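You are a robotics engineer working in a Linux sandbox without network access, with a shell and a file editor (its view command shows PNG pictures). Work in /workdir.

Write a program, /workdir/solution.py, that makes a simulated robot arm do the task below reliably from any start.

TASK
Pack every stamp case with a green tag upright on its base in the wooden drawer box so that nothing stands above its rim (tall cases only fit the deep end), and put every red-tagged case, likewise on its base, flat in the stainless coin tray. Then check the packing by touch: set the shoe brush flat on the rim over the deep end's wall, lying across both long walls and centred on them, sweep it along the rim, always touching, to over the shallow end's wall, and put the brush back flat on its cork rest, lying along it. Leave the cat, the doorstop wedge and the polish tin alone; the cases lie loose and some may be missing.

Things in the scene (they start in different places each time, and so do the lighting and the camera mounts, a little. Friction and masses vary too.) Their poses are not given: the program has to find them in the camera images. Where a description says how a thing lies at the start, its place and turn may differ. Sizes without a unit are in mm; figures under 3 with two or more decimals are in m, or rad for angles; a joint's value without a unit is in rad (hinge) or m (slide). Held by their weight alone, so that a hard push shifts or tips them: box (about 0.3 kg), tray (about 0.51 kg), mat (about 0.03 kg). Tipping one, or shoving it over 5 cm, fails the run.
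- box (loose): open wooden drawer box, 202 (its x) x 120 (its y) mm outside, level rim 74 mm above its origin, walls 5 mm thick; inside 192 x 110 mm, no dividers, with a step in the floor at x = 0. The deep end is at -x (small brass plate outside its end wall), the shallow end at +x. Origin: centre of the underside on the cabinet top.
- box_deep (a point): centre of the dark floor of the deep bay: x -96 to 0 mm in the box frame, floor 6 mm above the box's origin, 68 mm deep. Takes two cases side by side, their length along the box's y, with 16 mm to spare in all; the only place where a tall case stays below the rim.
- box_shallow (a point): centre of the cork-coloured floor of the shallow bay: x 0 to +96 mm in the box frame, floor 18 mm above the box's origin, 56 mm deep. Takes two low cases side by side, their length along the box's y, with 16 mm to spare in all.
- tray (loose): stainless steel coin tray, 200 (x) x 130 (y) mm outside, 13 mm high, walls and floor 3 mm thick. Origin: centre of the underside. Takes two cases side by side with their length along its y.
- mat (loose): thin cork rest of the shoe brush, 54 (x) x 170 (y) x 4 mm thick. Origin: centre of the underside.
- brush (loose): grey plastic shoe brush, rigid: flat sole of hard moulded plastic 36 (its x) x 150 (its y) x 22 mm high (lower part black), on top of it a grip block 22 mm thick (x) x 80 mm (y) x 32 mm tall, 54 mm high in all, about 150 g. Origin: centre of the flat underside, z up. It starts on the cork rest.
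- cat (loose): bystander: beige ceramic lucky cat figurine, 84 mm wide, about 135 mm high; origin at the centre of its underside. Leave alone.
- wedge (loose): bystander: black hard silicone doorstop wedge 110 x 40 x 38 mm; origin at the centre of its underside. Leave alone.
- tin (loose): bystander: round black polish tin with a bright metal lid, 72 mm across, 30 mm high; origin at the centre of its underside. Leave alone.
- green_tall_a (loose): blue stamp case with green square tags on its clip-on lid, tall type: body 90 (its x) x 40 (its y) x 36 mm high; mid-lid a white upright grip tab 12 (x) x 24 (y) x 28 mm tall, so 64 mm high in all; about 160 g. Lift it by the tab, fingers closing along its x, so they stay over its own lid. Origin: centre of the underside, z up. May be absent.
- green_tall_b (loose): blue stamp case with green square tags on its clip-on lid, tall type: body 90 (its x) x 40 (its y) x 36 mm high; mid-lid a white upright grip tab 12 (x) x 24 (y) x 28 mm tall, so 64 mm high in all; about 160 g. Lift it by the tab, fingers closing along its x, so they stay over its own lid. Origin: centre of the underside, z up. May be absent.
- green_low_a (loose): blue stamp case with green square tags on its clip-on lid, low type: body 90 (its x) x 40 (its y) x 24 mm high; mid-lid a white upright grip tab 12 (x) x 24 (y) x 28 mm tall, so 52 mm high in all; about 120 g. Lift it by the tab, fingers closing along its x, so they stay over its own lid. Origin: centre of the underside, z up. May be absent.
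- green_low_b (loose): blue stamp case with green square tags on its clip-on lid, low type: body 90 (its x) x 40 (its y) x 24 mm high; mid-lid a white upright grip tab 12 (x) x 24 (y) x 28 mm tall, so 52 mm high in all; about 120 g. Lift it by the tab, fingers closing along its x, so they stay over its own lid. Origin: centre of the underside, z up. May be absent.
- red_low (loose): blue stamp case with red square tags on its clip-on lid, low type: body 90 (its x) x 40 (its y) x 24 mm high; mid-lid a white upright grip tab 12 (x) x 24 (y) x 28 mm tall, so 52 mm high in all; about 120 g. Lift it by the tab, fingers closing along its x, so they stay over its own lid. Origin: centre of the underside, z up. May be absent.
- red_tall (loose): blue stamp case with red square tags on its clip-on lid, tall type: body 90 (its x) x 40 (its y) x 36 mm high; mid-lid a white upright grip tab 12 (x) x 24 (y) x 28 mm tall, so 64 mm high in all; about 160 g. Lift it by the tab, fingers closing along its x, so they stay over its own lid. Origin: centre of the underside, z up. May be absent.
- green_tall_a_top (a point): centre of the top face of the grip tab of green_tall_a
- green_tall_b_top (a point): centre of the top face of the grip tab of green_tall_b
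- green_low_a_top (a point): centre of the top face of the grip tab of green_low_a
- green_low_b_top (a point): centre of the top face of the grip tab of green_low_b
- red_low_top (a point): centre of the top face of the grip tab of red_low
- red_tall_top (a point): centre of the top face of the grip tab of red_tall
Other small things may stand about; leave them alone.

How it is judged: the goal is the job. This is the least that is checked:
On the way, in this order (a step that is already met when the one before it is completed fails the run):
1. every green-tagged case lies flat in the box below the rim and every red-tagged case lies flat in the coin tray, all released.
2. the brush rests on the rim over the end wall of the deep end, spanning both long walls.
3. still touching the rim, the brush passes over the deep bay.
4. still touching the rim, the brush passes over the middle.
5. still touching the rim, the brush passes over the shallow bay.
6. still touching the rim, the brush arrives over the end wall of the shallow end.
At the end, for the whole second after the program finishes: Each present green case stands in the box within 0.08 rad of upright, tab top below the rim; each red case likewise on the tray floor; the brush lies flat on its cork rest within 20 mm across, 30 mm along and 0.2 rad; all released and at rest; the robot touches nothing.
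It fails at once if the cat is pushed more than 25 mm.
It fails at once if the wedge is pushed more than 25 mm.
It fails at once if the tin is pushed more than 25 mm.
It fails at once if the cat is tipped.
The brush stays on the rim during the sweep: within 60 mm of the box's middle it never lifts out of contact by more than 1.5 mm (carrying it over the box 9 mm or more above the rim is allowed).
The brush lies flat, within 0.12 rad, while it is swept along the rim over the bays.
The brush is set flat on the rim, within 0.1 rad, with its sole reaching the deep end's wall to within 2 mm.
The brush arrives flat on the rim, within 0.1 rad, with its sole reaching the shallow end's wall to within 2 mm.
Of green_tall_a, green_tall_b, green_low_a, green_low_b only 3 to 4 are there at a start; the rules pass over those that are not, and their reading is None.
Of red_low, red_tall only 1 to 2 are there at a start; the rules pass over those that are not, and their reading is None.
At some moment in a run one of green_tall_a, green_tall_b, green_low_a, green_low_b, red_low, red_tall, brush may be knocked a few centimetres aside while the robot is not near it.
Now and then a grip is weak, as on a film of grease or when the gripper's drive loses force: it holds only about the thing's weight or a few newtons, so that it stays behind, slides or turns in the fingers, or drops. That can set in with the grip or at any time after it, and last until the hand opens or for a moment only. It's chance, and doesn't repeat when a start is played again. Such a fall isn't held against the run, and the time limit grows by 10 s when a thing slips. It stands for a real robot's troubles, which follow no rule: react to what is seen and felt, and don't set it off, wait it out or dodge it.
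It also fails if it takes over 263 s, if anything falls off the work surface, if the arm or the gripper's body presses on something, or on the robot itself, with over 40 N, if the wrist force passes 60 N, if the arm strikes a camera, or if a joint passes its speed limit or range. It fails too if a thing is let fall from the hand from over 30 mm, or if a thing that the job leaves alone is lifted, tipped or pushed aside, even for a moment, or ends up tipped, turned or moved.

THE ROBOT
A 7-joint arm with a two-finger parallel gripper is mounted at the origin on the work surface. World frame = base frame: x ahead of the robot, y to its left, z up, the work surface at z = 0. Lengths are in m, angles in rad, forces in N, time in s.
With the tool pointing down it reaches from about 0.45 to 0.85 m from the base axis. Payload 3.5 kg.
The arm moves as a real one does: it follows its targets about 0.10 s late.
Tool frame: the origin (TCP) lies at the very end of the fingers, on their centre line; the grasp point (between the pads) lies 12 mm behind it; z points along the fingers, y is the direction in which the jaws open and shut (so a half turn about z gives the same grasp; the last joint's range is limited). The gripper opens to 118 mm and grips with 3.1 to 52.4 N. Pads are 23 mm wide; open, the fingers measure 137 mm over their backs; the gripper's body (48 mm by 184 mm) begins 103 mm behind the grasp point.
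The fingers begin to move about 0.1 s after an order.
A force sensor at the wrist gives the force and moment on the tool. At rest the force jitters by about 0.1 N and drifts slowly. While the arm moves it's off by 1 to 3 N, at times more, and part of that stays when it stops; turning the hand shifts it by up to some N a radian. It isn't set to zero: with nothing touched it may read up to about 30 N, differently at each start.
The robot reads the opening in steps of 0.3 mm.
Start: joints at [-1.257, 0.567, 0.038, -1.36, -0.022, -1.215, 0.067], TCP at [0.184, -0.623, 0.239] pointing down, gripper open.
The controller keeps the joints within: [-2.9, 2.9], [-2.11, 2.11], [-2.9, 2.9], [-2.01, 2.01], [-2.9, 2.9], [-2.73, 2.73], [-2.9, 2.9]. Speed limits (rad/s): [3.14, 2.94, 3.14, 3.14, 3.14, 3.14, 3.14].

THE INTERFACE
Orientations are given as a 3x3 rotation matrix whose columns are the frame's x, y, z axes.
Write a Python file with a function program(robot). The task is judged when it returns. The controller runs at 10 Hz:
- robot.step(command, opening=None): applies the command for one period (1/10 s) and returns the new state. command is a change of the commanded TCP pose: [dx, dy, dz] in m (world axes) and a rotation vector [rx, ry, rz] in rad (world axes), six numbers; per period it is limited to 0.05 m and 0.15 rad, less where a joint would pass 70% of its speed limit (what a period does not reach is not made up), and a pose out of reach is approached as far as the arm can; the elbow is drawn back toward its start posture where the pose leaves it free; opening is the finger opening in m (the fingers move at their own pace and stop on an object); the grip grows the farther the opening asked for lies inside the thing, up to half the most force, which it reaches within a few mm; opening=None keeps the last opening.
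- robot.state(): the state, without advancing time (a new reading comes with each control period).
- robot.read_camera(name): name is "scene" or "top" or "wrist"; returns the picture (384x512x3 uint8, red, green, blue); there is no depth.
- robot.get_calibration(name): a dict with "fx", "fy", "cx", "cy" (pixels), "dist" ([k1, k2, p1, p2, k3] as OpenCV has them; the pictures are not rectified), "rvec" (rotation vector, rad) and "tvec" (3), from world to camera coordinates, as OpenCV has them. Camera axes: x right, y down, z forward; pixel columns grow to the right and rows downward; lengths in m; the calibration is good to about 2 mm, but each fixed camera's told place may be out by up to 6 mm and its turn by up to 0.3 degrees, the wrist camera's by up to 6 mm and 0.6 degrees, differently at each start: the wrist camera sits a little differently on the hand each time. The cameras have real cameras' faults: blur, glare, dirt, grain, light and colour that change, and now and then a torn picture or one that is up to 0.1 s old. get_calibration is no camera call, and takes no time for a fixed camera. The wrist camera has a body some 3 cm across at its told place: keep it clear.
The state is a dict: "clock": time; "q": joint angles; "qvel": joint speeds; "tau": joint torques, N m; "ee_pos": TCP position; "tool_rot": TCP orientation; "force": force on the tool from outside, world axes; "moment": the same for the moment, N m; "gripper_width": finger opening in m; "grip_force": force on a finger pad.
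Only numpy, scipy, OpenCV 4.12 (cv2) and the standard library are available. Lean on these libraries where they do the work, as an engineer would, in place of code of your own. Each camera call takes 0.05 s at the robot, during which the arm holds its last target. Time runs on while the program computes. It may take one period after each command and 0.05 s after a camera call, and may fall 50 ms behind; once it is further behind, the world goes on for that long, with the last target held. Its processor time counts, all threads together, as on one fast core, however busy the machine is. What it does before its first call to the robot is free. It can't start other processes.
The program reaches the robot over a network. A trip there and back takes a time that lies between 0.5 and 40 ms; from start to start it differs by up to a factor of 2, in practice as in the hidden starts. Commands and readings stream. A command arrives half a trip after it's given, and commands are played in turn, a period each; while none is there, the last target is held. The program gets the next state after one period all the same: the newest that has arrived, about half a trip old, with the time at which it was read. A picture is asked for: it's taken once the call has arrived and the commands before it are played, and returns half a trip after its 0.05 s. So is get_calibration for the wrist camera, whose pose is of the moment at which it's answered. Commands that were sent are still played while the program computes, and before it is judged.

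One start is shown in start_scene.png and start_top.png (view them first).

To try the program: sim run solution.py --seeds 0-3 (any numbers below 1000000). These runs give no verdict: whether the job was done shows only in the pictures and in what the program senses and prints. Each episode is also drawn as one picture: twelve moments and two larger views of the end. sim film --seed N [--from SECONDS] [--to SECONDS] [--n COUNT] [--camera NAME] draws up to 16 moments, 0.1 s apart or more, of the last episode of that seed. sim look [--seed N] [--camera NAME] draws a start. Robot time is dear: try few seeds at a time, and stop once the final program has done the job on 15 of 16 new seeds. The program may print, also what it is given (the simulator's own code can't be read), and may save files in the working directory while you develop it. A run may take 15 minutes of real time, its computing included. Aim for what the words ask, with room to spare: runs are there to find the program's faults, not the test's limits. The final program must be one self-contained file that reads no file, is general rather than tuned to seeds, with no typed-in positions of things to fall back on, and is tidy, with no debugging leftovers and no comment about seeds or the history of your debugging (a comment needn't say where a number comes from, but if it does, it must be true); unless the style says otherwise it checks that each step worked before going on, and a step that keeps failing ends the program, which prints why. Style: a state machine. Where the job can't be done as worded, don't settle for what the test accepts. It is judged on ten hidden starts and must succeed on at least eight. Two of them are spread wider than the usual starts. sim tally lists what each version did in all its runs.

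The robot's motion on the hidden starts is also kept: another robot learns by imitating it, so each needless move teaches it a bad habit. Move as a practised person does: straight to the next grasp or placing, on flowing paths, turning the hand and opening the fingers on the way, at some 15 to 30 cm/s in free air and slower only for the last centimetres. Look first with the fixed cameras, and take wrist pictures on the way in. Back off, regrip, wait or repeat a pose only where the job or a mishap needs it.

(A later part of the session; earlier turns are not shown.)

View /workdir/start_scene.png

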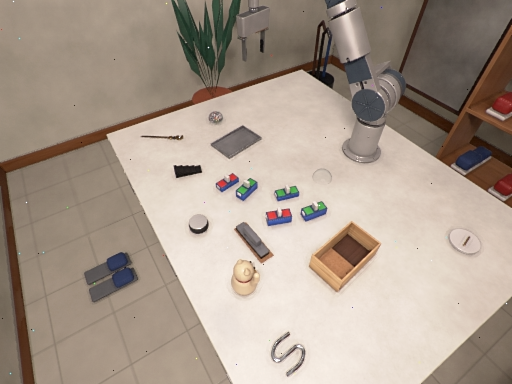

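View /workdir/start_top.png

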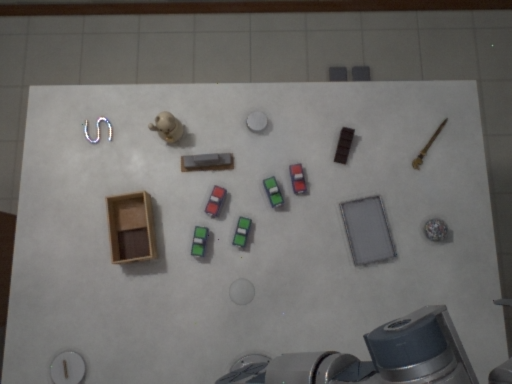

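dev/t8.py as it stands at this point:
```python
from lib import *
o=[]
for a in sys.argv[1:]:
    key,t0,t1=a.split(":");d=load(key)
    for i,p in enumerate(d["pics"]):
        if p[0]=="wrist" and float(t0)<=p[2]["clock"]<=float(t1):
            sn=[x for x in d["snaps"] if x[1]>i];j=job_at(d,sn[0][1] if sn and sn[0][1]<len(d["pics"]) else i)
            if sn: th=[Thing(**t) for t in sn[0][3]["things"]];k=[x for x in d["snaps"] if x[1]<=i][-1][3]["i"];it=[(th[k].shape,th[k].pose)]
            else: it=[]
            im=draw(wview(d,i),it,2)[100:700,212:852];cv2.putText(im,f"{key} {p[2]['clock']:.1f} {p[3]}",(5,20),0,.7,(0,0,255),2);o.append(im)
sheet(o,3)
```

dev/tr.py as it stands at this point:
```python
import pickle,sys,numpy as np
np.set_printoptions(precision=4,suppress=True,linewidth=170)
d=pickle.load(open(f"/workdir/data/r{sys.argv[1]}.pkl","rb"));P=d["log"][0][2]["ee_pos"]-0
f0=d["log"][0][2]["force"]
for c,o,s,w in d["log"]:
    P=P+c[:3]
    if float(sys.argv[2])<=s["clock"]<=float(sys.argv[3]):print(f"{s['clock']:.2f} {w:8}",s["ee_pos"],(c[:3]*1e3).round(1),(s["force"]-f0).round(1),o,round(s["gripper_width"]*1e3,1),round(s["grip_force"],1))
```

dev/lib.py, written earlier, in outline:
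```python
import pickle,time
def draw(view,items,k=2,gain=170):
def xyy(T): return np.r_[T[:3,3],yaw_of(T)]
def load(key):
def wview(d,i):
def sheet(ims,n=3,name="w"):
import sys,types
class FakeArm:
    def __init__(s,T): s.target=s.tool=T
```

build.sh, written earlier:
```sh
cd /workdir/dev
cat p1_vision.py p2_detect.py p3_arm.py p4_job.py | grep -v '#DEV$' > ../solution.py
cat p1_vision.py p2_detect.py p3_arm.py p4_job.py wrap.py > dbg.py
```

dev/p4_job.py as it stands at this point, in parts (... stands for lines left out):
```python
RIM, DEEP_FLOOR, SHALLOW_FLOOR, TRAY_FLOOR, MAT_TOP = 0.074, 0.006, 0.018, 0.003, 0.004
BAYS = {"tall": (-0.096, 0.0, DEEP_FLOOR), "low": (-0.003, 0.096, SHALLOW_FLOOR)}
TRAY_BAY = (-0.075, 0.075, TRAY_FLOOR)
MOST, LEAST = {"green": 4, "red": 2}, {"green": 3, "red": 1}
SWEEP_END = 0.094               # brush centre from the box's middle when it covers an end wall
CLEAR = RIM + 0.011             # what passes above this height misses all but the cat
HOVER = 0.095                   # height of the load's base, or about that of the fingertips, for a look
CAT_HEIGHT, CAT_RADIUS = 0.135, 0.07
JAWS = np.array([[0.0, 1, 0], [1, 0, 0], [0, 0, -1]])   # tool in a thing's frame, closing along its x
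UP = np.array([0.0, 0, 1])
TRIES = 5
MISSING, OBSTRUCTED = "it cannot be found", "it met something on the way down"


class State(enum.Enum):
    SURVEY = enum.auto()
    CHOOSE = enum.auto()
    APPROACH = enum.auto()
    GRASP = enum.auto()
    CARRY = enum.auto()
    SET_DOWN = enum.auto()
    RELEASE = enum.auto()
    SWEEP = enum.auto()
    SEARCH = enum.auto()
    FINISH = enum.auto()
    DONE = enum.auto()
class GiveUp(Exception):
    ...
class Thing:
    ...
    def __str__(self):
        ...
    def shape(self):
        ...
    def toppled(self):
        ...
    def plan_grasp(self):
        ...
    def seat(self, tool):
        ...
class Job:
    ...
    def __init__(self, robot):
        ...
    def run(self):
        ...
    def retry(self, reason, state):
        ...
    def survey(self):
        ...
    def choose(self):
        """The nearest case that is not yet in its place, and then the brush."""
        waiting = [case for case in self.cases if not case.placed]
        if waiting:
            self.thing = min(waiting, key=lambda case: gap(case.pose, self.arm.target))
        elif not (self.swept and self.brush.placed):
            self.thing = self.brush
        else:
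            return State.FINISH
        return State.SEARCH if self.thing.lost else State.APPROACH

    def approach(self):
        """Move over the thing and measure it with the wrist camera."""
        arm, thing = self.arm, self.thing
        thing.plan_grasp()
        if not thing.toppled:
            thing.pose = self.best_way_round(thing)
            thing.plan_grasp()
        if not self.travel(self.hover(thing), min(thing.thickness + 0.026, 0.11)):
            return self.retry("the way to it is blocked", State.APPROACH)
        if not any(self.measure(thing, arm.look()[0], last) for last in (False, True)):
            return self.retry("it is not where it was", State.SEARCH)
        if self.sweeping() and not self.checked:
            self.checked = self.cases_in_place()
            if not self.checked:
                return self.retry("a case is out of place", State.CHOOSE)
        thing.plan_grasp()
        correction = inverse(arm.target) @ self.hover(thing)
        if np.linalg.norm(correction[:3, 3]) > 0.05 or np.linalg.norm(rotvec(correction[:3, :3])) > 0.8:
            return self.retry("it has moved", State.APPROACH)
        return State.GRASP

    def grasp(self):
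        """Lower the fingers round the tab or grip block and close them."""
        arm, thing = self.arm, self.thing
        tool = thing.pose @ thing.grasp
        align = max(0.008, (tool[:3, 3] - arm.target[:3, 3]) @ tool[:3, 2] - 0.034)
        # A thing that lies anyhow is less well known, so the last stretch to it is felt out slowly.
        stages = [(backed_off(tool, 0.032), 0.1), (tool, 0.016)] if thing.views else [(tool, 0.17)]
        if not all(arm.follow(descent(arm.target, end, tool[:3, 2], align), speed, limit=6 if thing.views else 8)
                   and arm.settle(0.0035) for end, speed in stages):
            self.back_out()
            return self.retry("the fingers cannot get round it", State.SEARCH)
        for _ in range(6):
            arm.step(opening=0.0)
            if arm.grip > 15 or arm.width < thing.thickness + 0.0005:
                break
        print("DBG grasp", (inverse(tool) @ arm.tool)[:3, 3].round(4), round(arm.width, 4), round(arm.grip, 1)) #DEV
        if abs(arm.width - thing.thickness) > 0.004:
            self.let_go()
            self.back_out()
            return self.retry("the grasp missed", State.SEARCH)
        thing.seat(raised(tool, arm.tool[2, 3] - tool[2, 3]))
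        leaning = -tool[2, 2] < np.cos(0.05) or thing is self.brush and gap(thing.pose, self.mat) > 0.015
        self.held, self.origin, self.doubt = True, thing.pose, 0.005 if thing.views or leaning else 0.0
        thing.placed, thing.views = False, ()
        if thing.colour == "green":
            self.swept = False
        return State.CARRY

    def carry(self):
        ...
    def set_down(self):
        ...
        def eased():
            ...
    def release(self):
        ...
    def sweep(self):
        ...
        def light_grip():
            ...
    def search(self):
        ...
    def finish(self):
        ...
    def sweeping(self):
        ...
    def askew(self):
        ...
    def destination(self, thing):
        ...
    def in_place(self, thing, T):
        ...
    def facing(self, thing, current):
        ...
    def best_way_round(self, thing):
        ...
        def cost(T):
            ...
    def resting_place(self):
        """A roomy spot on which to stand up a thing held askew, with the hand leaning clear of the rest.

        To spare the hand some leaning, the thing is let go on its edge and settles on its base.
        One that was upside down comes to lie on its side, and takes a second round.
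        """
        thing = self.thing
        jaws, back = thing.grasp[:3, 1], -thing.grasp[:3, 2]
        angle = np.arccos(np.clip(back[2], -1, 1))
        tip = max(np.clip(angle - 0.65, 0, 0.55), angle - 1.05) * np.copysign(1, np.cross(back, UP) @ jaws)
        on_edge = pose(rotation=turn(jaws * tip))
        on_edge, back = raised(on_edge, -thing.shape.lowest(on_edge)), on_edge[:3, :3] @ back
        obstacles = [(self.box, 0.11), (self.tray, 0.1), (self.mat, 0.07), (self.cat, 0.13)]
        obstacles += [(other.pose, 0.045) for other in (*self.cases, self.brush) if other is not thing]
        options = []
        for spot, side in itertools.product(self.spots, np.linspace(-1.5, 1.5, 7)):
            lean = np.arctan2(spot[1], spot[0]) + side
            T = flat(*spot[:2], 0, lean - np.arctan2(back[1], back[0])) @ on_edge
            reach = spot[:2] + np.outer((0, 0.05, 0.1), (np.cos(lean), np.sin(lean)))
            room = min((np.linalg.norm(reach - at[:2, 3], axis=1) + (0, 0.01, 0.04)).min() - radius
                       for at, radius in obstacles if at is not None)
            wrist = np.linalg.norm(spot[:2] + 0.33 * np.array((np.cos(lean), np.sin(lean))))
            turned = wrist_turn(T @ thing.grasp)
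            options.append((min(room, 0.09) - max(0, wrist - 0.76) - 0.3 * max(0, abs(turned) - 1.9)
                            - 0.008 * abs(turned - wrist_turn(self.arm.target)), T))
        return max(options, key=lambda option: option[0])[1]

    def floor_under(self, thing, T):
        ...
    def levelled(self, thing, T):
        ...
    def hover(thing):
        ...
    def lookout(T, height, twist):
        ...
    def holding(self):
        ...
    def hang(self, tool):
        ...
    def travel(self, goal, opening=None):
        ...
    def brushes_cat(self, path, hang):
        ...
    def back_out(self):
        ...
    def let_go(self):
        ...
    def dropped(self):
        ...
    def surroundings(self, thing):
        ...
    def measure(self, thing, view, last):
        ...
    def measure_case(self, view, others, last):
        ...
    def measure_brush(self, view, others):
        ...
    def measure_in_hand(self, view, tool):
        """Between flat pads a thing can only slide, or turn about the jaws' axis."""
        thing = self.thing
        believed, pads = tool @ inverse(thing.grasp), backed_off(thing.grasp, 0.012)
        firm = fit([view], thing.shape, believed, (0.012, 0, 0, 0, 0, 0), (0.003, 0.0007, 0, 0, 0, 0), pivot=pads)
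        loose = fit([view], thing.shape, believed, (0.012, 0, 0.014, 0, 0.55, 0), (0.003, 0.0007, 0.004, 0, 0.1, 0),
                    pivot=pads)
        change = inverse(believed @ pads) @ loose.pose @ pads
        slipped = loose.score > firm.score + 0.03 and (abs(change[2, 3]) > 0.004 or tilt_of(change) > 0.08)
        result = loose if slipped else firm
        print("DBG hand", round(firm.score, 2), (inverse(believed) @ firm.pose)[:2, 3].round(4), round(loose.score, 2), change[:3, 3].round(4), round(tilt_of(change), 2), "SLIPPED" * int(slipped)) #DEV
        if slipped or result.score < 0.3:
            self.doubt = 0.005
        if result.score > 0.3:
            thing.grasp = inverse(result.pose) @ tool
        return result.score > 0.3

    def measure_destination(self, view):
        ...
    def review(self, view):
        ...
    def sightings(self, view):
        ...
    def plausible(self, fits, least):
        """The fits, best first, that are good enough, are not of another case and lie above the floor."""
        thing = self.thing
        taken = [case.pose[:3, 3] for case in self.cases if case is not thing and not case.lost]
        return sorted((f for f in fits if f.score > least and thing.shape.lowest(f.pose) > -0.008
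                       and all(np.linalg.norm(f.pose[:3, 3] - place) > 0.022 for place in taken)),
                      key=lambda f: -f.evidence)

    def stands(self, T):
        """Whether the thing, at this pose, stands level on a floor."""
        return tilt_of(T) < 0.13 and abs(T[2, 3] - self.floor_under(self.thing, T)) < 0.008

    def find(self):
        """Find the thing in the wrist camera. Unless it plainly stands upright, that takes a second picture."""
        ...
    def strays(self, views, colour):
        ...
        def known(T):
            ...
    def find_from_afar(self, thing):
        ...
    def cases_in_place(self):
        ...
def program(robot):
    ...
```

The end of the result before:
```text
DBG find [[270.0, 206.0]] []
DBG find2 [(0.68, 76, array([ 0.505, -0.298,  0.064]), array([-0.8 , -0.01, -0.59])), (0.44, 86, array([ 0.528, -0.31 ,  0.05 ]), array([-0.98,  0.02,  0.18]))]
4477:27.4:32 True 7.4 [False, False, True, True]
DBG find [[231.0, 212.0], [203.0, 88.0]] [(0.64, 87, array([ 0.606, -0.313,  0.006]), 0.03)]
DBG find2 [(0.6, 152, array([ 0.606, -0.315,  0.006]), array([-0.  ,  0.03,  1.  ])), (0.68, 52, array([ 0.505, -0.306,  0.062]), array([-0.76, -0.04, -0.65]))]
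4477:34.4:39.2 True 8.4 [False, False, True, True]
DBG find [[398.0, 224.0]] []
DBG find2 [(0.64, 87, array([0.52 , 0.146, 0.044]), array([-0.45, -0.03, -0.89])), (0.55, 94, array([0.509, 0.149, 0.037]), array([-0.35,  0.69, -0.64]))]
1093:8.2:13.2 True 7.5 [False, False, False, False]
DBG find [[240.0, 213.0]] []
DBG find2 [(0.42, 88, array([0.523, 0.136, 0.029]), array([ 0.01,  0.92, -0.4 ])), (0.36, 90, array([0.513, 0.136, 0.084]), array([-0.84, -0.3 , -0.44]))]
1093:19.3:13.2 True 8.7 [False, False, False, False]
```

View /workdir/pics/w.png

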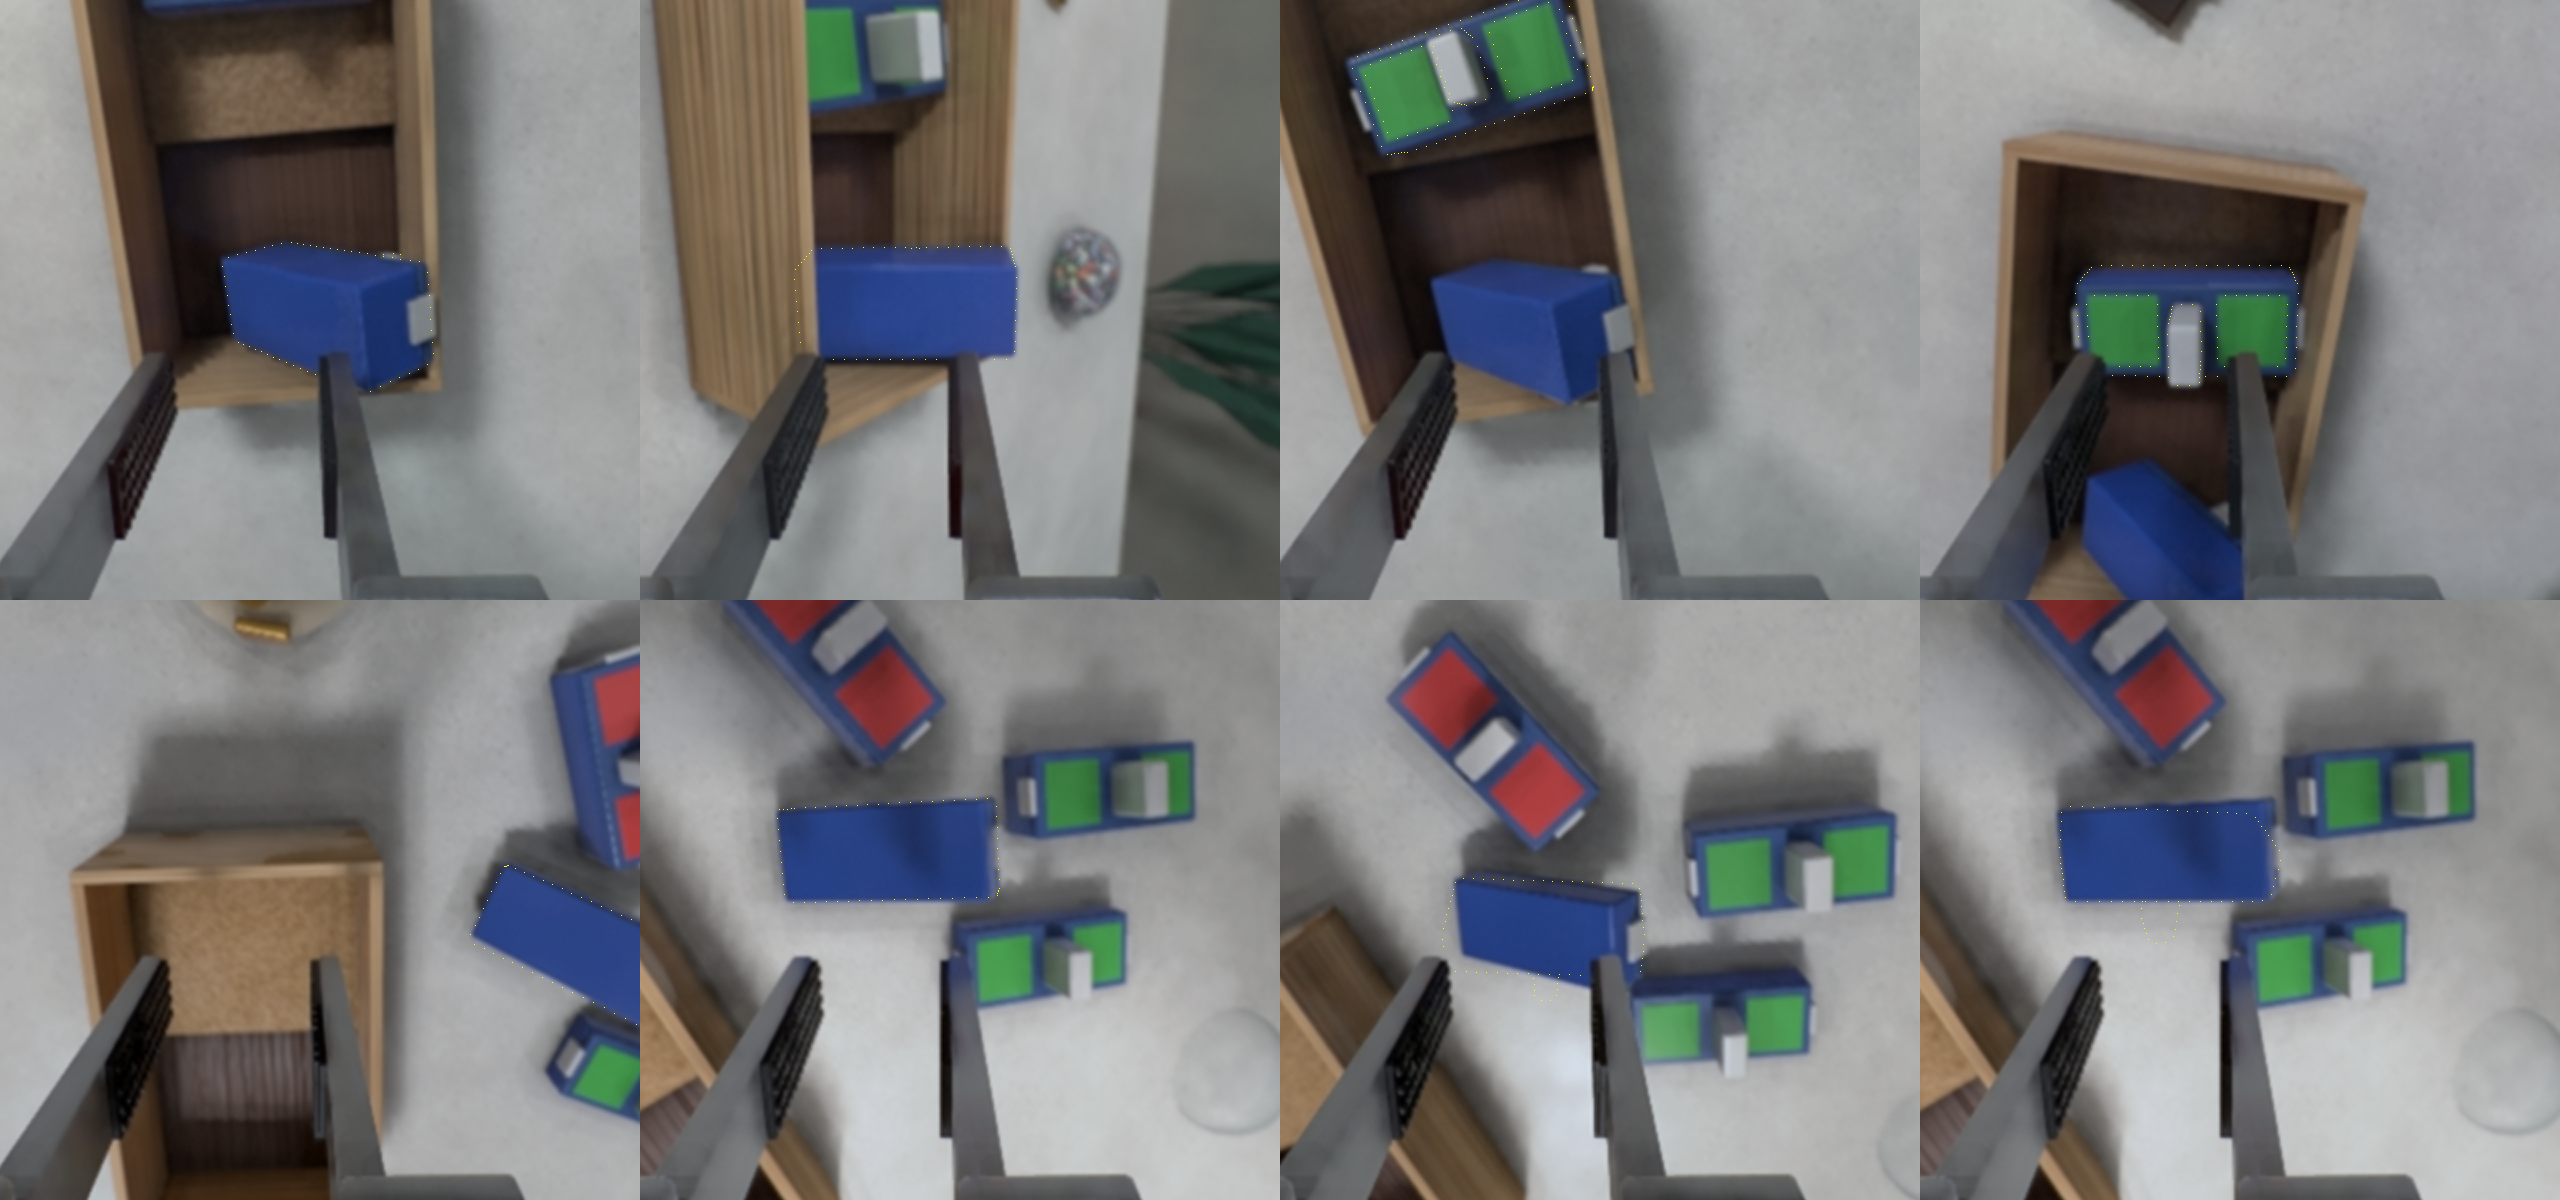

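```bash
cd /workdir/dev; python3 - <<'E'
s=open("p4_job.py").read()
a=s.index("        thing = self.thing\n        taken = [case.pose[:3, 3]");b=s.index("    def stands(")
s=s[:a]+'''        thing, shallow_bay = self.thing, self.box @ flat(0.06, 0)
        taken = [case.pose[:3, 3] for case in self.cases if case is not thing and not case.lost]

        def possible(T):
            floor = SHALLOW_FLOOR if over(T, shallow_bay, 0.04, 0.055) else 0.0
            return (thing.shape.lowest(T) > floor - 0.008
                    and all(np.linalg.norm(T[:3, 3] - place) > 0.022 for place in taken))

        return sorted((f for f in fits if f.score > least and possible(f.pose)), key=lambda f: -f.evidence)

'''+s[b:]
open("p4_job.py","w").write(s)
E
sh build.sh; cd ..; sim run dev/inj.py --seeds 7,10 > logs/b.txt; grep -vE "DBG (cal|hand|box|tray|mat|down|release)" logs/b.txt | cut -c1-250; sim tally | tail -2
```

```text
seed 7: ran (97.77 s, 28.16 s of it while the program computed)
  peaks (forces smoothed over 0.04 s; joint_speed as a share of its limit): {'wrist_N': 27.65, 'joint_speed': 0.42}
  printed:
    DBG survey [0.56, 0.55, 0.42, 0.8] [('tall', 0.59), ('tall', 0.58), ('low', 0.56), ('tall', 0.55)]
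    DBG measure tall red case {'low': 0.57, 'tall': 0.71} [0.0043 0.0011]
    DBG grasp [-0.0002 -0.0001 -0.0003] 0.0118 26.2
    INJECT drop 0.51 [0.475 0.168 0.159]
    7.5 s, tall red case: it fell from the fingers
    DBG find [[307.0, 250.0]] []
    DBG find2 [(0.6, 95, array([0.448, 0.241, 0.017]), array([0.03, 1.  , 0.09])), (0.37, 87, array([0.452, 0.239, 0.058]), array([-0.1 ,  0.6 , -0.79]))]
    DBG measure6 0.56 [-0.0005  0.0016 -0.0001]
    DBG grasp [-0.0005  0.0005 -0.0006] 0.0118 26.0
    24.9 s, tall red case: it has been put down for a better grasp
    DBG find [[243.0, 186.0], [223.0, 294.0]] [(0.62, 100, array([ 0.463, -0.078, -0.001]), 0.04)]
    DBG measure tall red case {'tall': 0.6} [-0.0006 -0.0006]
    DBG grasp [ 0.0005  0.     -0.0005] 0.0118 26.2
    DBG measure low green case {'low': 0.66, 'tall': 0.45} [ 0.0546 -0.0075]
    34.9 s, low green case: it has moved
    DBG measure low green case {'low': 0.66} [-0.0012 -0.0021]
    DBG grasp [ 0.0004  0.0004 -0.0005] 0.0118 26.2
    DBG measure tall green case {'low': 0.54, 'tall': 0.67} [-0.0013 -0.004 ]
    DBG grasp [-0.0008  0.0002 -0.0006] 0.0118 26.2
    INJECT drop 0.62 [ 0.505 -0.188  0.16 ]
    46.9 s, tall green case: it fell from the fingers
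    DBG find [[253.0, 188.0]] []
    DBG find2 [(0.66, 92, array([ 0.52 , -0.291,  0.061]), array([-0.59,  0.01, -0.81])), (0.49, 92, array([ 0.519, -0.3  ,  0.074]), array([ 0.02, -0.03, -1.  ]))]
    DBG measure6 0.66 [0.0005 0.     0.001 ]
    55.9 s, tall green case: the fingers cannot get round it
    DBG find [[231.0, 210.0]] []
    DBG find2 [(0.65, 82, array([ 0.521, -0.292,  0.063]), array([-0.58, -0.01, -0.81])), (0.4, 77, array([ 0.503, -0.301,  0.054]), array([-0.18,  0.61, -0.77]))]
    DBG measure6 0.66 [ 0.0007 -0.0001  0.0003]
    65.9 s, tall green case: the fingers cannot get round it
    DBG find [[233.0, 210.0]] []
    DBG find2 [(0.64, 80, array([ 0.521, -0.292,  0.063]), array([-0.59, -0.02, -0.81])), (0.38, 80, array([ 0.529, -0.309,  0.063]), array([ 0.31,  0.69, -0.65]))]
    DBG measure6 0.65 [ 0.0007 -0.0004 -0.0002]
    76.2 s, tall green case: the fingers cannot get round it
    DBG find [[231.0, 210.0]] []
    DBG find2 [(0.66, 76, array([ 0.521, -0.295,  0.065]), array([-0.56, -0.03, -0.83])), (0.38, 81, array([ 0.528, -0.308,  0.062]), array([ 0.34,  0.63, -0.7 ]))]
    DBG measure6 0.65 [ 0.0031 -0.0003  0.0003]
    86.3 s, tall green case: the fingers cannot get round it
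    DBG find [[232.0, 210.0]] []
    DBG find2 [(0.65, 81, array([ 0.522, -0.293,  0.063]), array([-0.58, -0.02, -0.81])), (0.44, 80, array([ 0.532, -0.313,  0.043]), array([ 0.21,  0.95, -0.23]))]
    DBG measure6 0.66 [0.001  0.     0.0003]
    GIVEUP tall green case: the fingers cannot get round it (5 times)
    KEY 4477
seed 10: ran (73.03 s, 25.06 s of it while the program computed)
  peaks (forces smoothed over 0.04 s; joint_speed as a share of its limit): {'wrist_N': 30.36, 'joint_speed': 0.47}
  printed:
    DBG survey [0.54, 0.52, 0.43, 0.64] [('low', 0.57), ('tall', 0.55), ('low', 0.54), ('tall', 0.55)]
    DBG measure low green case {'low': 0.67, 'tall': 0.49} [-0.0008  0.0033]
    DBG grasp [ 0.0004  0.0005 -0.0005] 0.0118 26.2
    INJECT drop 0.65 [0.537 0.166 0.149]
    7.6 s, low green case: it fell from the fingers
    DBG find [[398.0, 220.0]] []
    DBG find2 [(0.66, 87, array([0.52 , 0.141, 0.043]), array([-0.68, -0.11, -0.72])), (0.58, 87, array([0.517, 0.135, 0.045]), array([-0.24,  0.01, -0.97]))]
    DBG measure6 0.64 [-0.0011 -0.0001 -0.0009]
    18.5 s, low green case: the fingers cannot get round it
    DBG find [[234.0, 207.0], [167.0, 239.0]] []
    DBG find2 [(0.62, 84, array([0.52 , 0.141, 0.046]), array([-0.62, -0.06, -0.78])), (0.41, 95, array([0.526, 0.129, 0.036]), array([ 0.14,  0.9 , -0.41]))]
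    DBG measure6 0.63 [-0.0005  0.0001  0.0003]
    32.0 s, low green case: the fingers cannot get round it
    DBG find [[234.0, 207.0], [166.0, 238.0]] []
    DBG find2 [(0.62, 83, array([0.52 , 0.142, 0.046]), array([-0.62, -0.06, -0.78])), (0.41, 94, array([0.526, 0.129, 0.037]), array([ 0.15,  0.89, -0.42]))]
    DBG measure6 0.64 [-0.0001 -0.0002  0.0003]
    45.1 s, low green case: the fingers cannot get round it
    DBG find [[234.0, 209.0], [166.0, 238.0]] []
    DBG find2 [(0.63, 83, array([0.52 , 0.141, 0.045]), array([-0.62, -0.05, -0.79])), (0.43, 93, array([0.526, 0.13 , 0.037]), array([ 0.19,  0.88, -0.45]))]
    DBG measure6 0.64 [-0.0002 -0.0001  0.0002]
    58.2 s, low green case: the fingers cannot get round it
    DBG find [[235.0, 209.0], [166.0, 238.0]] []
    DBG find2 [(0.63, 83, array([0.52 , 0.142, 0.046]), array([-0.62, -0.05, -0.78])), (0.35, 95, array([0.522, 0.13 , 0.028]), array([ 0.01,  1.  , -0.1 ]))]
    DBG measure6 0.64 [-0.0003 -0.0001  0.0001]
    GIVEUP low green case: the fingers cannot get round it (5 times)
    KEY 1093
seed 7 drawn, picture: /workdir/pics/film_29_7.png
seed 10 drawn, picture: /workdir/pics/film_29_10.png
2 run
version 10, dev/inj.py: 2 runs, on seeds 7,10; peak wrist force 30 N, highest fall 77 mm, largest shift of a thing to be left alone 0 mm
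The program as it stands hasn't run.
```

```bash
cd /workdir/dev; python3 t8.py 4477:53:54.9 1093:15:17.5; python3 tr.py 4477 54 55.5; python3 tr.py 1093 16.3 18; python3 - <<'E'
from lib import *
for k in("4477","1093"):
    d=load(k);s=[x for x in d["snaps"] if x[0]=="GRASP"][-1][3];t=s["things"][s["i"]];print(t["pose"]@t["grasp"],t["thickness"],inverse(s["box"])@t["pose"]@t["grasp"])
E
```

View /workdir/pics/w.png

```text
54.07 APPROACH [ 0.5237 -0.3011  0.1283] [ -0.   -0.4 -11.9] [ 0.1 -0.7  0.9] 0.066 65.9 0.0
54.17 APPROACH [ 0.5217 -0.3006  0.115 ] [-0.  -0.1 -7.2] [ 0.1 -0.6 -0.4] 0.066 65.9 0.0
54.27 APPROACH [ 0.5201 -0.2997  0.104 ] [-0.  -0.  -2.4] [ 0.  -0.2 -1.3] 0.066 65.9 0.0
54.37 APPROACH [ 0.5195 -0.2994  0.0995] [0. 0. 0.] [-0.1 -0.3 -0.5] 0.066 65.9 0.0
54.55 GRASP    [ 0.519  -0.2992  0.0972] [-0.   0.  -2.1] [-0.  -0.4  0.2] None 65.9 0.0
54.65 GRASP    [ 0.519  -0.2994  0.0959] [ 0.1 -0.  -5.9] [-0.1 -0.5  0. ] None 65.9 0.0
54.75 GRASP    [ 0.52   -0.2994  0.0936] [ 0.3 -0.  -8.1] [ 0.6 -0.7  0.7] None 65.9 0.0
54.85 GRASP    [ 0.5193 -0.299   0.0859] [ 0.1 -0.  -5.9] [ 0.3 -0.6 -0.6] None 65.9 0.0
54.95 GRASP    [ 0.5193 -0.2989  0.078 ] [-0.   0.  -2.1] [-0.4 -0.8 -0.7] None 65.9 0.0
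55.05 GRASP    [ 0.52   -0.2993  0.0747] [0. 0. 0.] [ 0.  -0.5 -0.4] None 65.9 0.0
55.15 GRASP    [ 0.5194 -0.2993  0.0733] [-0.   0.  -0.8] [ 0.3 -0.8 -0.4] None 65.9 0.0
55.25 GRASP    [ 0.5193 -0.2993  0.0726] [-0.   0.  -0.8] [-0.3  3.1 20.9] None 65.9 10.5
55.35 GRASP    [ 0.5193 -0.2993  0.0725] [-0.2 -0.4  0.4] [ 0.3  2.8 21.1] None 65.9 10.6
55.45 GRASP    [ 0.5194 -0.2995  0.0725] [ 0.  -0.   2.4] [-1.8  4.  18.5] None 66.2 9.4
16.31 GRASP    [0.5151 0.1312 0.0605] [-0.1  0.3 -1.6] [ 0.7 -0.5 -0.3] None 65.9 0.0
16.41 GRASP    [0.5159 0.1316 0.0593] [-0.1  0.3 -1.6] [ 0.9 -0.5 -0.2] None 65.9 0.0
16.51 GRASP    [0.5168 0.1321 0.0581] [-0.1  0.3 -1.6] [ 0.9 -0.5 -0.2] None 65.9 0.0
16.61 GRASP    [0.5172 0.1324 0.0567] [-0.1  0.3 -1.6] [ 0.8 -0.4  0.1] None 65.9 0.0
16.71 GRASP    [0.5174 0.1327 0.0552] [-0.1  0.3 -1.6] [ 0.8 -0.5  0.1] None 65.9 0.0
16.81 GRASP    [0.5175 0.133  0.0538] [-0.1  0.3 -1.6] [ 0.9 -0.4  0. ] None 65.9 0.0
16.91 GRASP    [0.5175 0.1333 0.0523] [-0.1  0.3 -1.6] [ 0.9 -0.7  0.1] None 65.9 0.0
17.01 GRASP    [0.5175 0.1336 0.0507] [-0.1  0.3 -1.6] [ 0.9 -0.6 -0.1] None 65.9 0.0
17.11 GRASP    [0.5174 0.1339 0.0492] [-0.1  0.3 -1.6] [ 0.8 -0.6 -0.1] None 65.9 0.0
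17.21 GRASP    [0.5173 0.1342 0.0477] [-0.1  0.3 -1.6] [ 0.8 -0.3 -0. ] None 65.9 0.0
17.31 GRASP    [0.5173 0.1344 0.0461] [-0.1  0.3 -1.6] [ 0.6 -0.6 -0.2] None 65.9 0.0
17.41 GRASP    [0.5172 0.1347 0.0446] [-0.1  0.3 -1.6] [ 1.  -0.7  0.3] None 65.9 0.0
17.51 GRASP    [0.5171 0.135  0.043 ] [-0.1  0.3 -1.6] [ 1.1 -0.5 -0.3] None 65.9 0.0
17.61 GRASP    [0.5171 0.1352 0.0415] [-0.1  0.3 -1.6] [-0.  -1.5  5. ] None 65.9 2.8
17.71 GRASP    [0.5172 0.1352 0.0409] [-0.1  0.3 -1.6] [-3.7 -2.4 22.4] None 65.9 11.4
17.81 GRASP    [0.5172 0.1352 0.0407] [ 0.4 -0.9  3.6] [-6.7 -2.8 29.8] None 65.9 15.1
17.91 GRASP    [0.5178 0.1352 0.041 ] [ 0.1 -0.4  2.2] [-4.  -0.8 18.4] None 65.9 9.4
[[-0.1216 -0.9922 -0.0281  0.5201]
 [-0.9926  0.1215  0.0034 -0.3008]
 [-0.      0.0283 -0.9996  0.0438]
 [ 0.      0.      0.      1.    ]] 0.04 [[-0.0956 -0.995  -0.0282 -0.0571]
 [-0.9954  0.0955  0.0027 -0.0049]
 [-0.      0.0283 -0.9996  0.0438]
 [ 0.      0.      0.      1.    ]]
[[ 0.3619  0.9322  0.0102  0.5177]
 [ 0.9204 -0.359   0.1551  0.1379]
 [ 0.1483 -0.0467 -0.9878  0.0325]
 [ 0.      0.      0.      1.    ]] 0.04 [[ 0.2446  0.9696 -0.0091  0.0511]
 [ 0.9582 -0.2403  0.1552 -0.1583]
 [ 0.1483 -0.0467 -0.9878  0.0325]
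 [ 0.      0.      0.      1.    ]]
```

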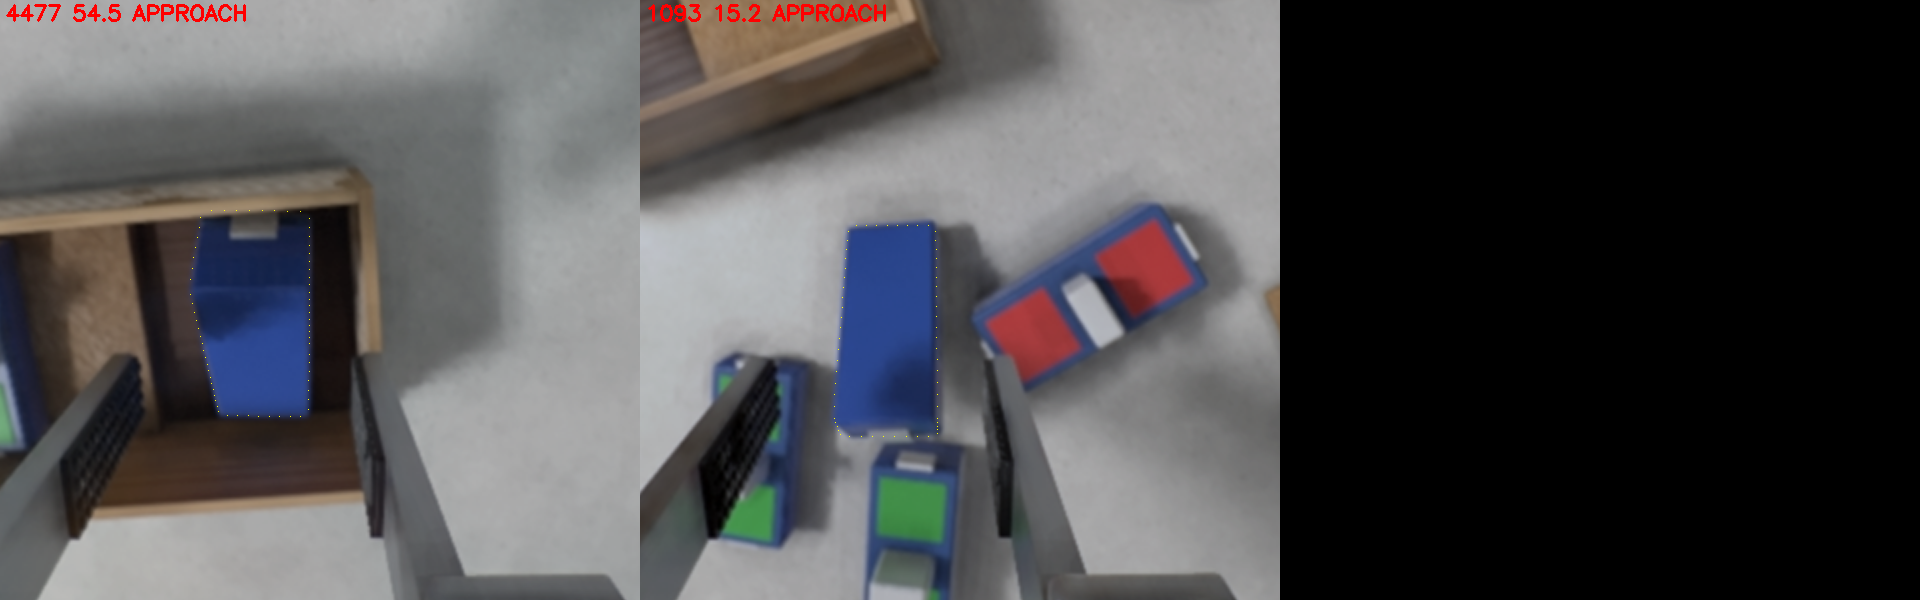

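```bash
cd /workdir/dev; python3 - <<'E'
s=open("p4_job.py").read()
s=s.replace("min(thing.thickness + 0.026, 0.11))","thing.thickness + (0.026 if thing.thickness < 0.03 else 0.009))")
s=s.replace('''            return self.retry("the fingers cannot get round it", State.SEARCH)''','''            # Clearing its neighbours away first makes room, unless it lies where they are to go.
            thing.lost = True
            in_the_way = over(thing.pose, self.box, 0.11, 0.07) or over(thing.pose, self.tray, 0.11, 0.09)
            return self.retry(HEMMED_IN, State.SEARCH if in_the_way else State.CHOOSE)''')
s=s.replace("key=lambda case: gap(case.pose, self.arm.target))\n        elif","key=lambda case: (self.failures[case, HEMMED_IN], gap(case.pose, self.arm.target)))\n        elif")
s=s.replace('MISSING, OBSTRUCTED = "it cannot be found", "it met something on the way down"\n','MISSING = "it cannot be found"\nHEMMED_IN = "the fingers cannot get round it"\nOBSTRUCTED = "it met something on the way down"\n')
open("p4_job.py","w").write(s)
E
sh build.sh; cd ..; sim run dev/inj.py --seeds 7,10 > logs/b.txt; grep -vE "DBG (cal|hand|box|tray|mat|down|release)" logs/b.txt | cut -c1-250; sim tally | tail -2
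```

```text
seed 7: ran (123.79 s, 18.18 s of it while the program computed)
  peaks (forces smoothed over 0.04 s; joint_speed as a share of its limit): {'wrist_N': 48.95, 'joint_speed': 0.61}
  printed:
    DBG survey [0.56, 0.55, 0.42, 0.8] [('tall', 0.59), ('tall', 0.58), ('low', 0.56), ('tall', 0.55)]
    DBG measure tall red case {'low': 0.57, 'tall': 0.71} [0.0043 0.0011]
    DBG grasp [-0.0002 -0.0001 -0.0003] 0.0118 26.2
    INJECT drop 0.51 [0.475 0.168 0.159]
    7.5 s, tall red case: it fell from the fingers
    DBG find [[308.0, 250.0]] []
    DBG find2 [(0.59, 95, array([0.448, 0.24 , 0.016]), array([0.03, 1.  , 0.09])), (0.34, 82, array([0.429, 0.26 , 0.052]), array([-0.87, -0.12, -0.48]))]
    DBG measure6 0.56 [-0.0005  0.002  -0.0002]
    DBG grasp [ 0.0002  0.0002 -0.0008] 0.0118 26.1
    25.2 s, tall red case: it has been put down for a better grasp
    DBG find [[243.0, 198.0], [223.0, 294.0]] [(0.63, 96, array([ 0.464, -0.067, -0.   ]), 0.01)]
    DBG measure tall red case {'tall': 0.6} [-0.0008 -0.0003]
    DBG grasp [ 0.0005  0.     -0.0005] 0.0118 26.2
    DBG measure low green case {'low': 0.66, 'tall': 0.46} [ 0.0546 -0.0075]
    35.1 s, low green case: it has moved
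    DBG measure low green case {'low': 0.67} [-0.0012 -0.0021]
    DBG grasp [ 0.0004  0.0004 -0.0005] 0.0118 26.2
    DBG measure tall green case {'low': 0.54, 'tall': 0.67} [-0.0012 -0.0041]
    DBG grasp [-0.0008  0.0002 -0.0006] 0.0118 26.2
    INJECT drop 0.62 [ 0.505 -0.188  0.16 ]
    47.0 s, tall green case: it fell from the fingers
    DBG find [[253.0, 186.0]] []
    DBG find2 [(0.64, 92, array([ 0.524, -0.291,  0.061]), array([-0.59, -0.02, -0.81])), (0.46, 92, array([ 0.52 , -0.3  ,  0.074]), array([-0.06,  0.01, -1.  ]))]
    DBG measure6 0.65 [-0.0001 -0.0004  0.0011]
    DBG grasp [ 0.0002  0.0002 -0.0001] 0.04 17.8
    62.3 s, tall green case: it has been put down for a better grasp
    DBG find [[234.0, 194.0], [174.0, 364.0]] []
    DBG find2 [(0.37, 116, array([ 0.465, -0.07 ,  0.051]), array([-0.98,  0.01, -0.2 ])), (0.35, 110, array([ 0.458, -0.105,  0.044]), array([-0.98, -0.01,  0.18]))]
    DBG measure6 0.37 [ 0.0042 -0.0004  0.0074]
    DBG grasp [ 0.0003 -0.0001 -0.0007] 0.0239 26.2
    79.5 s, tall green case: it has been put down for a better grasp
    DBG find [[242.0, 186.0], [169.0, 363.0]] [(0.63, 97, array([ 0.463, -0.077, -0.003]), 0.02)]
    DBG measure tall green case {'tall': 0.67} [ 0.0012 -0.    ]
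    DBG grasp [-0.0002  0.0001 -0.0004] 0.0118 26.2
    DBG measure tall green case {'low': 0.54, 'tall': 0.67} [ 0.0003 -0.0039]
    DBG grasp [-0.0009 -0.0007 -0.0007] 0.0118 26.2
    DBG brush [(0.54, 0.003), (0.54, 0.003), (0.03, 0.194)] 0.02
    DBG grasp [0.0004 0.0009 0.002 ] 0.0218 26.2
    99.8 s, brush: it stayed behind
    DBG brush [(0.53, 0.01), (0.53, 0.01), (0.22, 0.045)] 0.01
    DBG grasp [0.0003 0.0003 0.0007] 0.0218 26.2
    INJECT drop 0.76 [ 0.523 -0.238  0.144]
    103.9 s, brush: it fell from the fingers
    DBG find [[142.0, 113.0], [209.0, 243.0], [238.0, 190.0]] [(0.46, 38, array([ 0.526, -0.234,  0.004]), 0.1)]
    DBG find2 [(0.38, 142, array([ 0.511, -0.283,  0.073]), array([-0.04,  0.03,  1.  ])), (0.35, 132, array([ 0.516, -0.284,  0.078]), array([-0.42, -0.03,  0.91]))]
    DBG brush [(0.46, 0.001), (0.46, 0.001), (0.17, 0.035)] 0.02
    DBG grasp [0.0003 0.0003 0.0012] 0.0218 25.9
    DBG swept 0.0004 26.2
    DBG brush [(0.57, 0.0), (0.57, 0.0), (0.06, 0.194)] 0.02
    Done
    KEY 4477
seed 10: stopped at 107.36 s: the force at the wrist passed 60 N (107.36 s, 20.93 s of it while the program computed)
  peaks (forces smoothed over 0.04 s; joint_speed as a share of its limit): {'wrist_N': 71.11, 'joint_speed': 0.54}
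  printed:
    DBG survey [0.54, 0.52, 0.43, 0.64] [('low', 0.57), ('tall', 0.55), ('low', 0.54), ('tall', 0.55)]
    DBG measure low green case {'low': 0.67, 'tall': 0.5} [-0.0008  0.0033]
    DBG grasp [ 0.0004  0.0005 -0.0005] 0.0118 26.2
    INJECT drop 0.65 [0.537 0.166 0.149]
    7.5 s, low green case: it fell from the fingers
    DBG find [[398.0, 220.0]] []
    DBG find2 [(0.66, 87, array([0.52 , 0.141, 0.043]), array([-0.68, -0.11, -0.72])), (0.58, 87, array([0.517, 0.135, 0.045]), array([-0.24,  0.01, -0.97]))]
    DBG measure6 0.64 [-0.0012 -0.0001 -0.0009]
    DBG grasp [-0.0001  0.0003 -0.0009] 0.0417 25.5
    22.6 s, low green case: it has been put down for a better grasp
    DBG find [[247.0, 271.0], [64.0, 78.0]] [(0.56, 86, array([ 0.46 ,  0.092, -0.002]), 0.02)]
    DBG measure low green case {'low': 0.64} [-0.0024  0.0016]
    DBG grasp [ 0.0001  0.0005 -0.0005] 0.0118 26.2
    DBG measure tall red case {'low': 0.57, 'tall': 0.66} [ 0.0014 -0.0002]
    DBG grasp [0.0005 0.0009 0.0018] 0.0118 26.2
    INJECT drop 0.26 [ 0.547 -0.008  0.157]
    35.7 s, tall red case: it fell from the fingers
    DBG find [[258.0, 237.0], [162.0, 178.0]] [(0.65, 101, array([ 0.529, -0.079, -0.001]), 0.02)]
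    DBG measure tall red case {'tall': 0.64} [-0.0021  0.0003]
    DBG grasp [ 0.0003  0.0003 -0.0005] 0.0118 26.2
    DBG measure tall green case {'low': 0.51, 'tall': 0.6} [-0.0031  0.0014]
    DBG grasp [ 0.0001  0.0004 -0.0004] 0.0118 26.2
    51.8 s, low green case: it is not where it was
    DBG find [[36.0, 321.0], [467.0, 20.0]] [(0.29, 33, array([ 0.454, -0.159,  0.001]), 0.21)]
    DBG find2 [(0.49, 61, array([ 0.439, -0.141,  0.036]), array([-0.22,  0.72, -0.66])), (0.45, 71, array([ 0.453, -0.155,  0.026]), array([ 0.04,  0.92, -0.38]))]
    DBG measure6 0.43 [-0.0005  0.0011 -0.0011]
    DBG grasp [ 0.0002  0.0004 -0.0006] 0.0914 26.1
    65.8 s, low green case: it has been put down for a better grasp
    DBG find [[238.0, 198.0]] []
    DBG find2 [(0.49, 159, array([0.478, 0.043, 0.021]), array([-0.  ,  1.  ,  0.04])), (0.42, 109, array([0.468, 0.019, 0.023]), array([-0.01,  0.99, -0.13]))]
    DBG measure6 0.51 [-0.0001 -0.0008 -0.0001]
    DBG grasp [-0.0004 -0.0002 -0.0006] 0.0118 26.2
    82.2 s, low green case: it has been put down for a better grasp
    DBG find [[236.0, 194.0]] [(0.69, 97, array([ 0.472,  0.03 , -0.002]), 0.02)]
    DBG measure low green case {'low': 0.68} [ 0.001 -0.001]
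    DBG grasp [-0.0003  0.0001 -0.0003] 0.0118 26.2
    INJECT drop 0.58 [0.497 0.2   0.147]
    87.8 s, low green case: it fell from the fingers
    DBG find [[229.0, 150.0], [229.0, 268.0]] []
    DBG find2 [(0.43, 52, array([0.427, 0.326, 0.115]), array([ 0.08,  0.04, -1.  ])), (0.35, 97, array([0.438, 0.322, 0.076]), array([0.08, 0.46, 0.88]))]
    DBG measure6 0.4 [-0.0003  0.0028  0.0048]
    DBG grasp [-0.0005 -0.0001 -0.0007] 0.0396 0.0
    98.9 s, low green case: it fell from the fingers
    DBG find [[287.0, 219.0]] []
    DBG find2 [(0.66, 85, array([0.455, 0.312, 0.049]), array([ 0.34,  0.71, -0.62])), (0.58, 76, array([0.468, 0.312, 0.054]), array([-0.4 ,  0.15, -0.9 ]))]
    DBG measure6 0.65 [-0.0001 -0.0004  0.    ]
    KEY 1093
seed 7 drawn, picture: /workdir/pics/film_31_7.png
seed 10 drawn, picture: /workdir/pics/film_31_10.png
2 run
version 11, dev/inj.py: 2 runs, on seeds 7,10; peak wrist force 71 N, highest fall 99 mm, largest shift of a thing to be left alone 0 mm
The program as it stands hasn't run.
```

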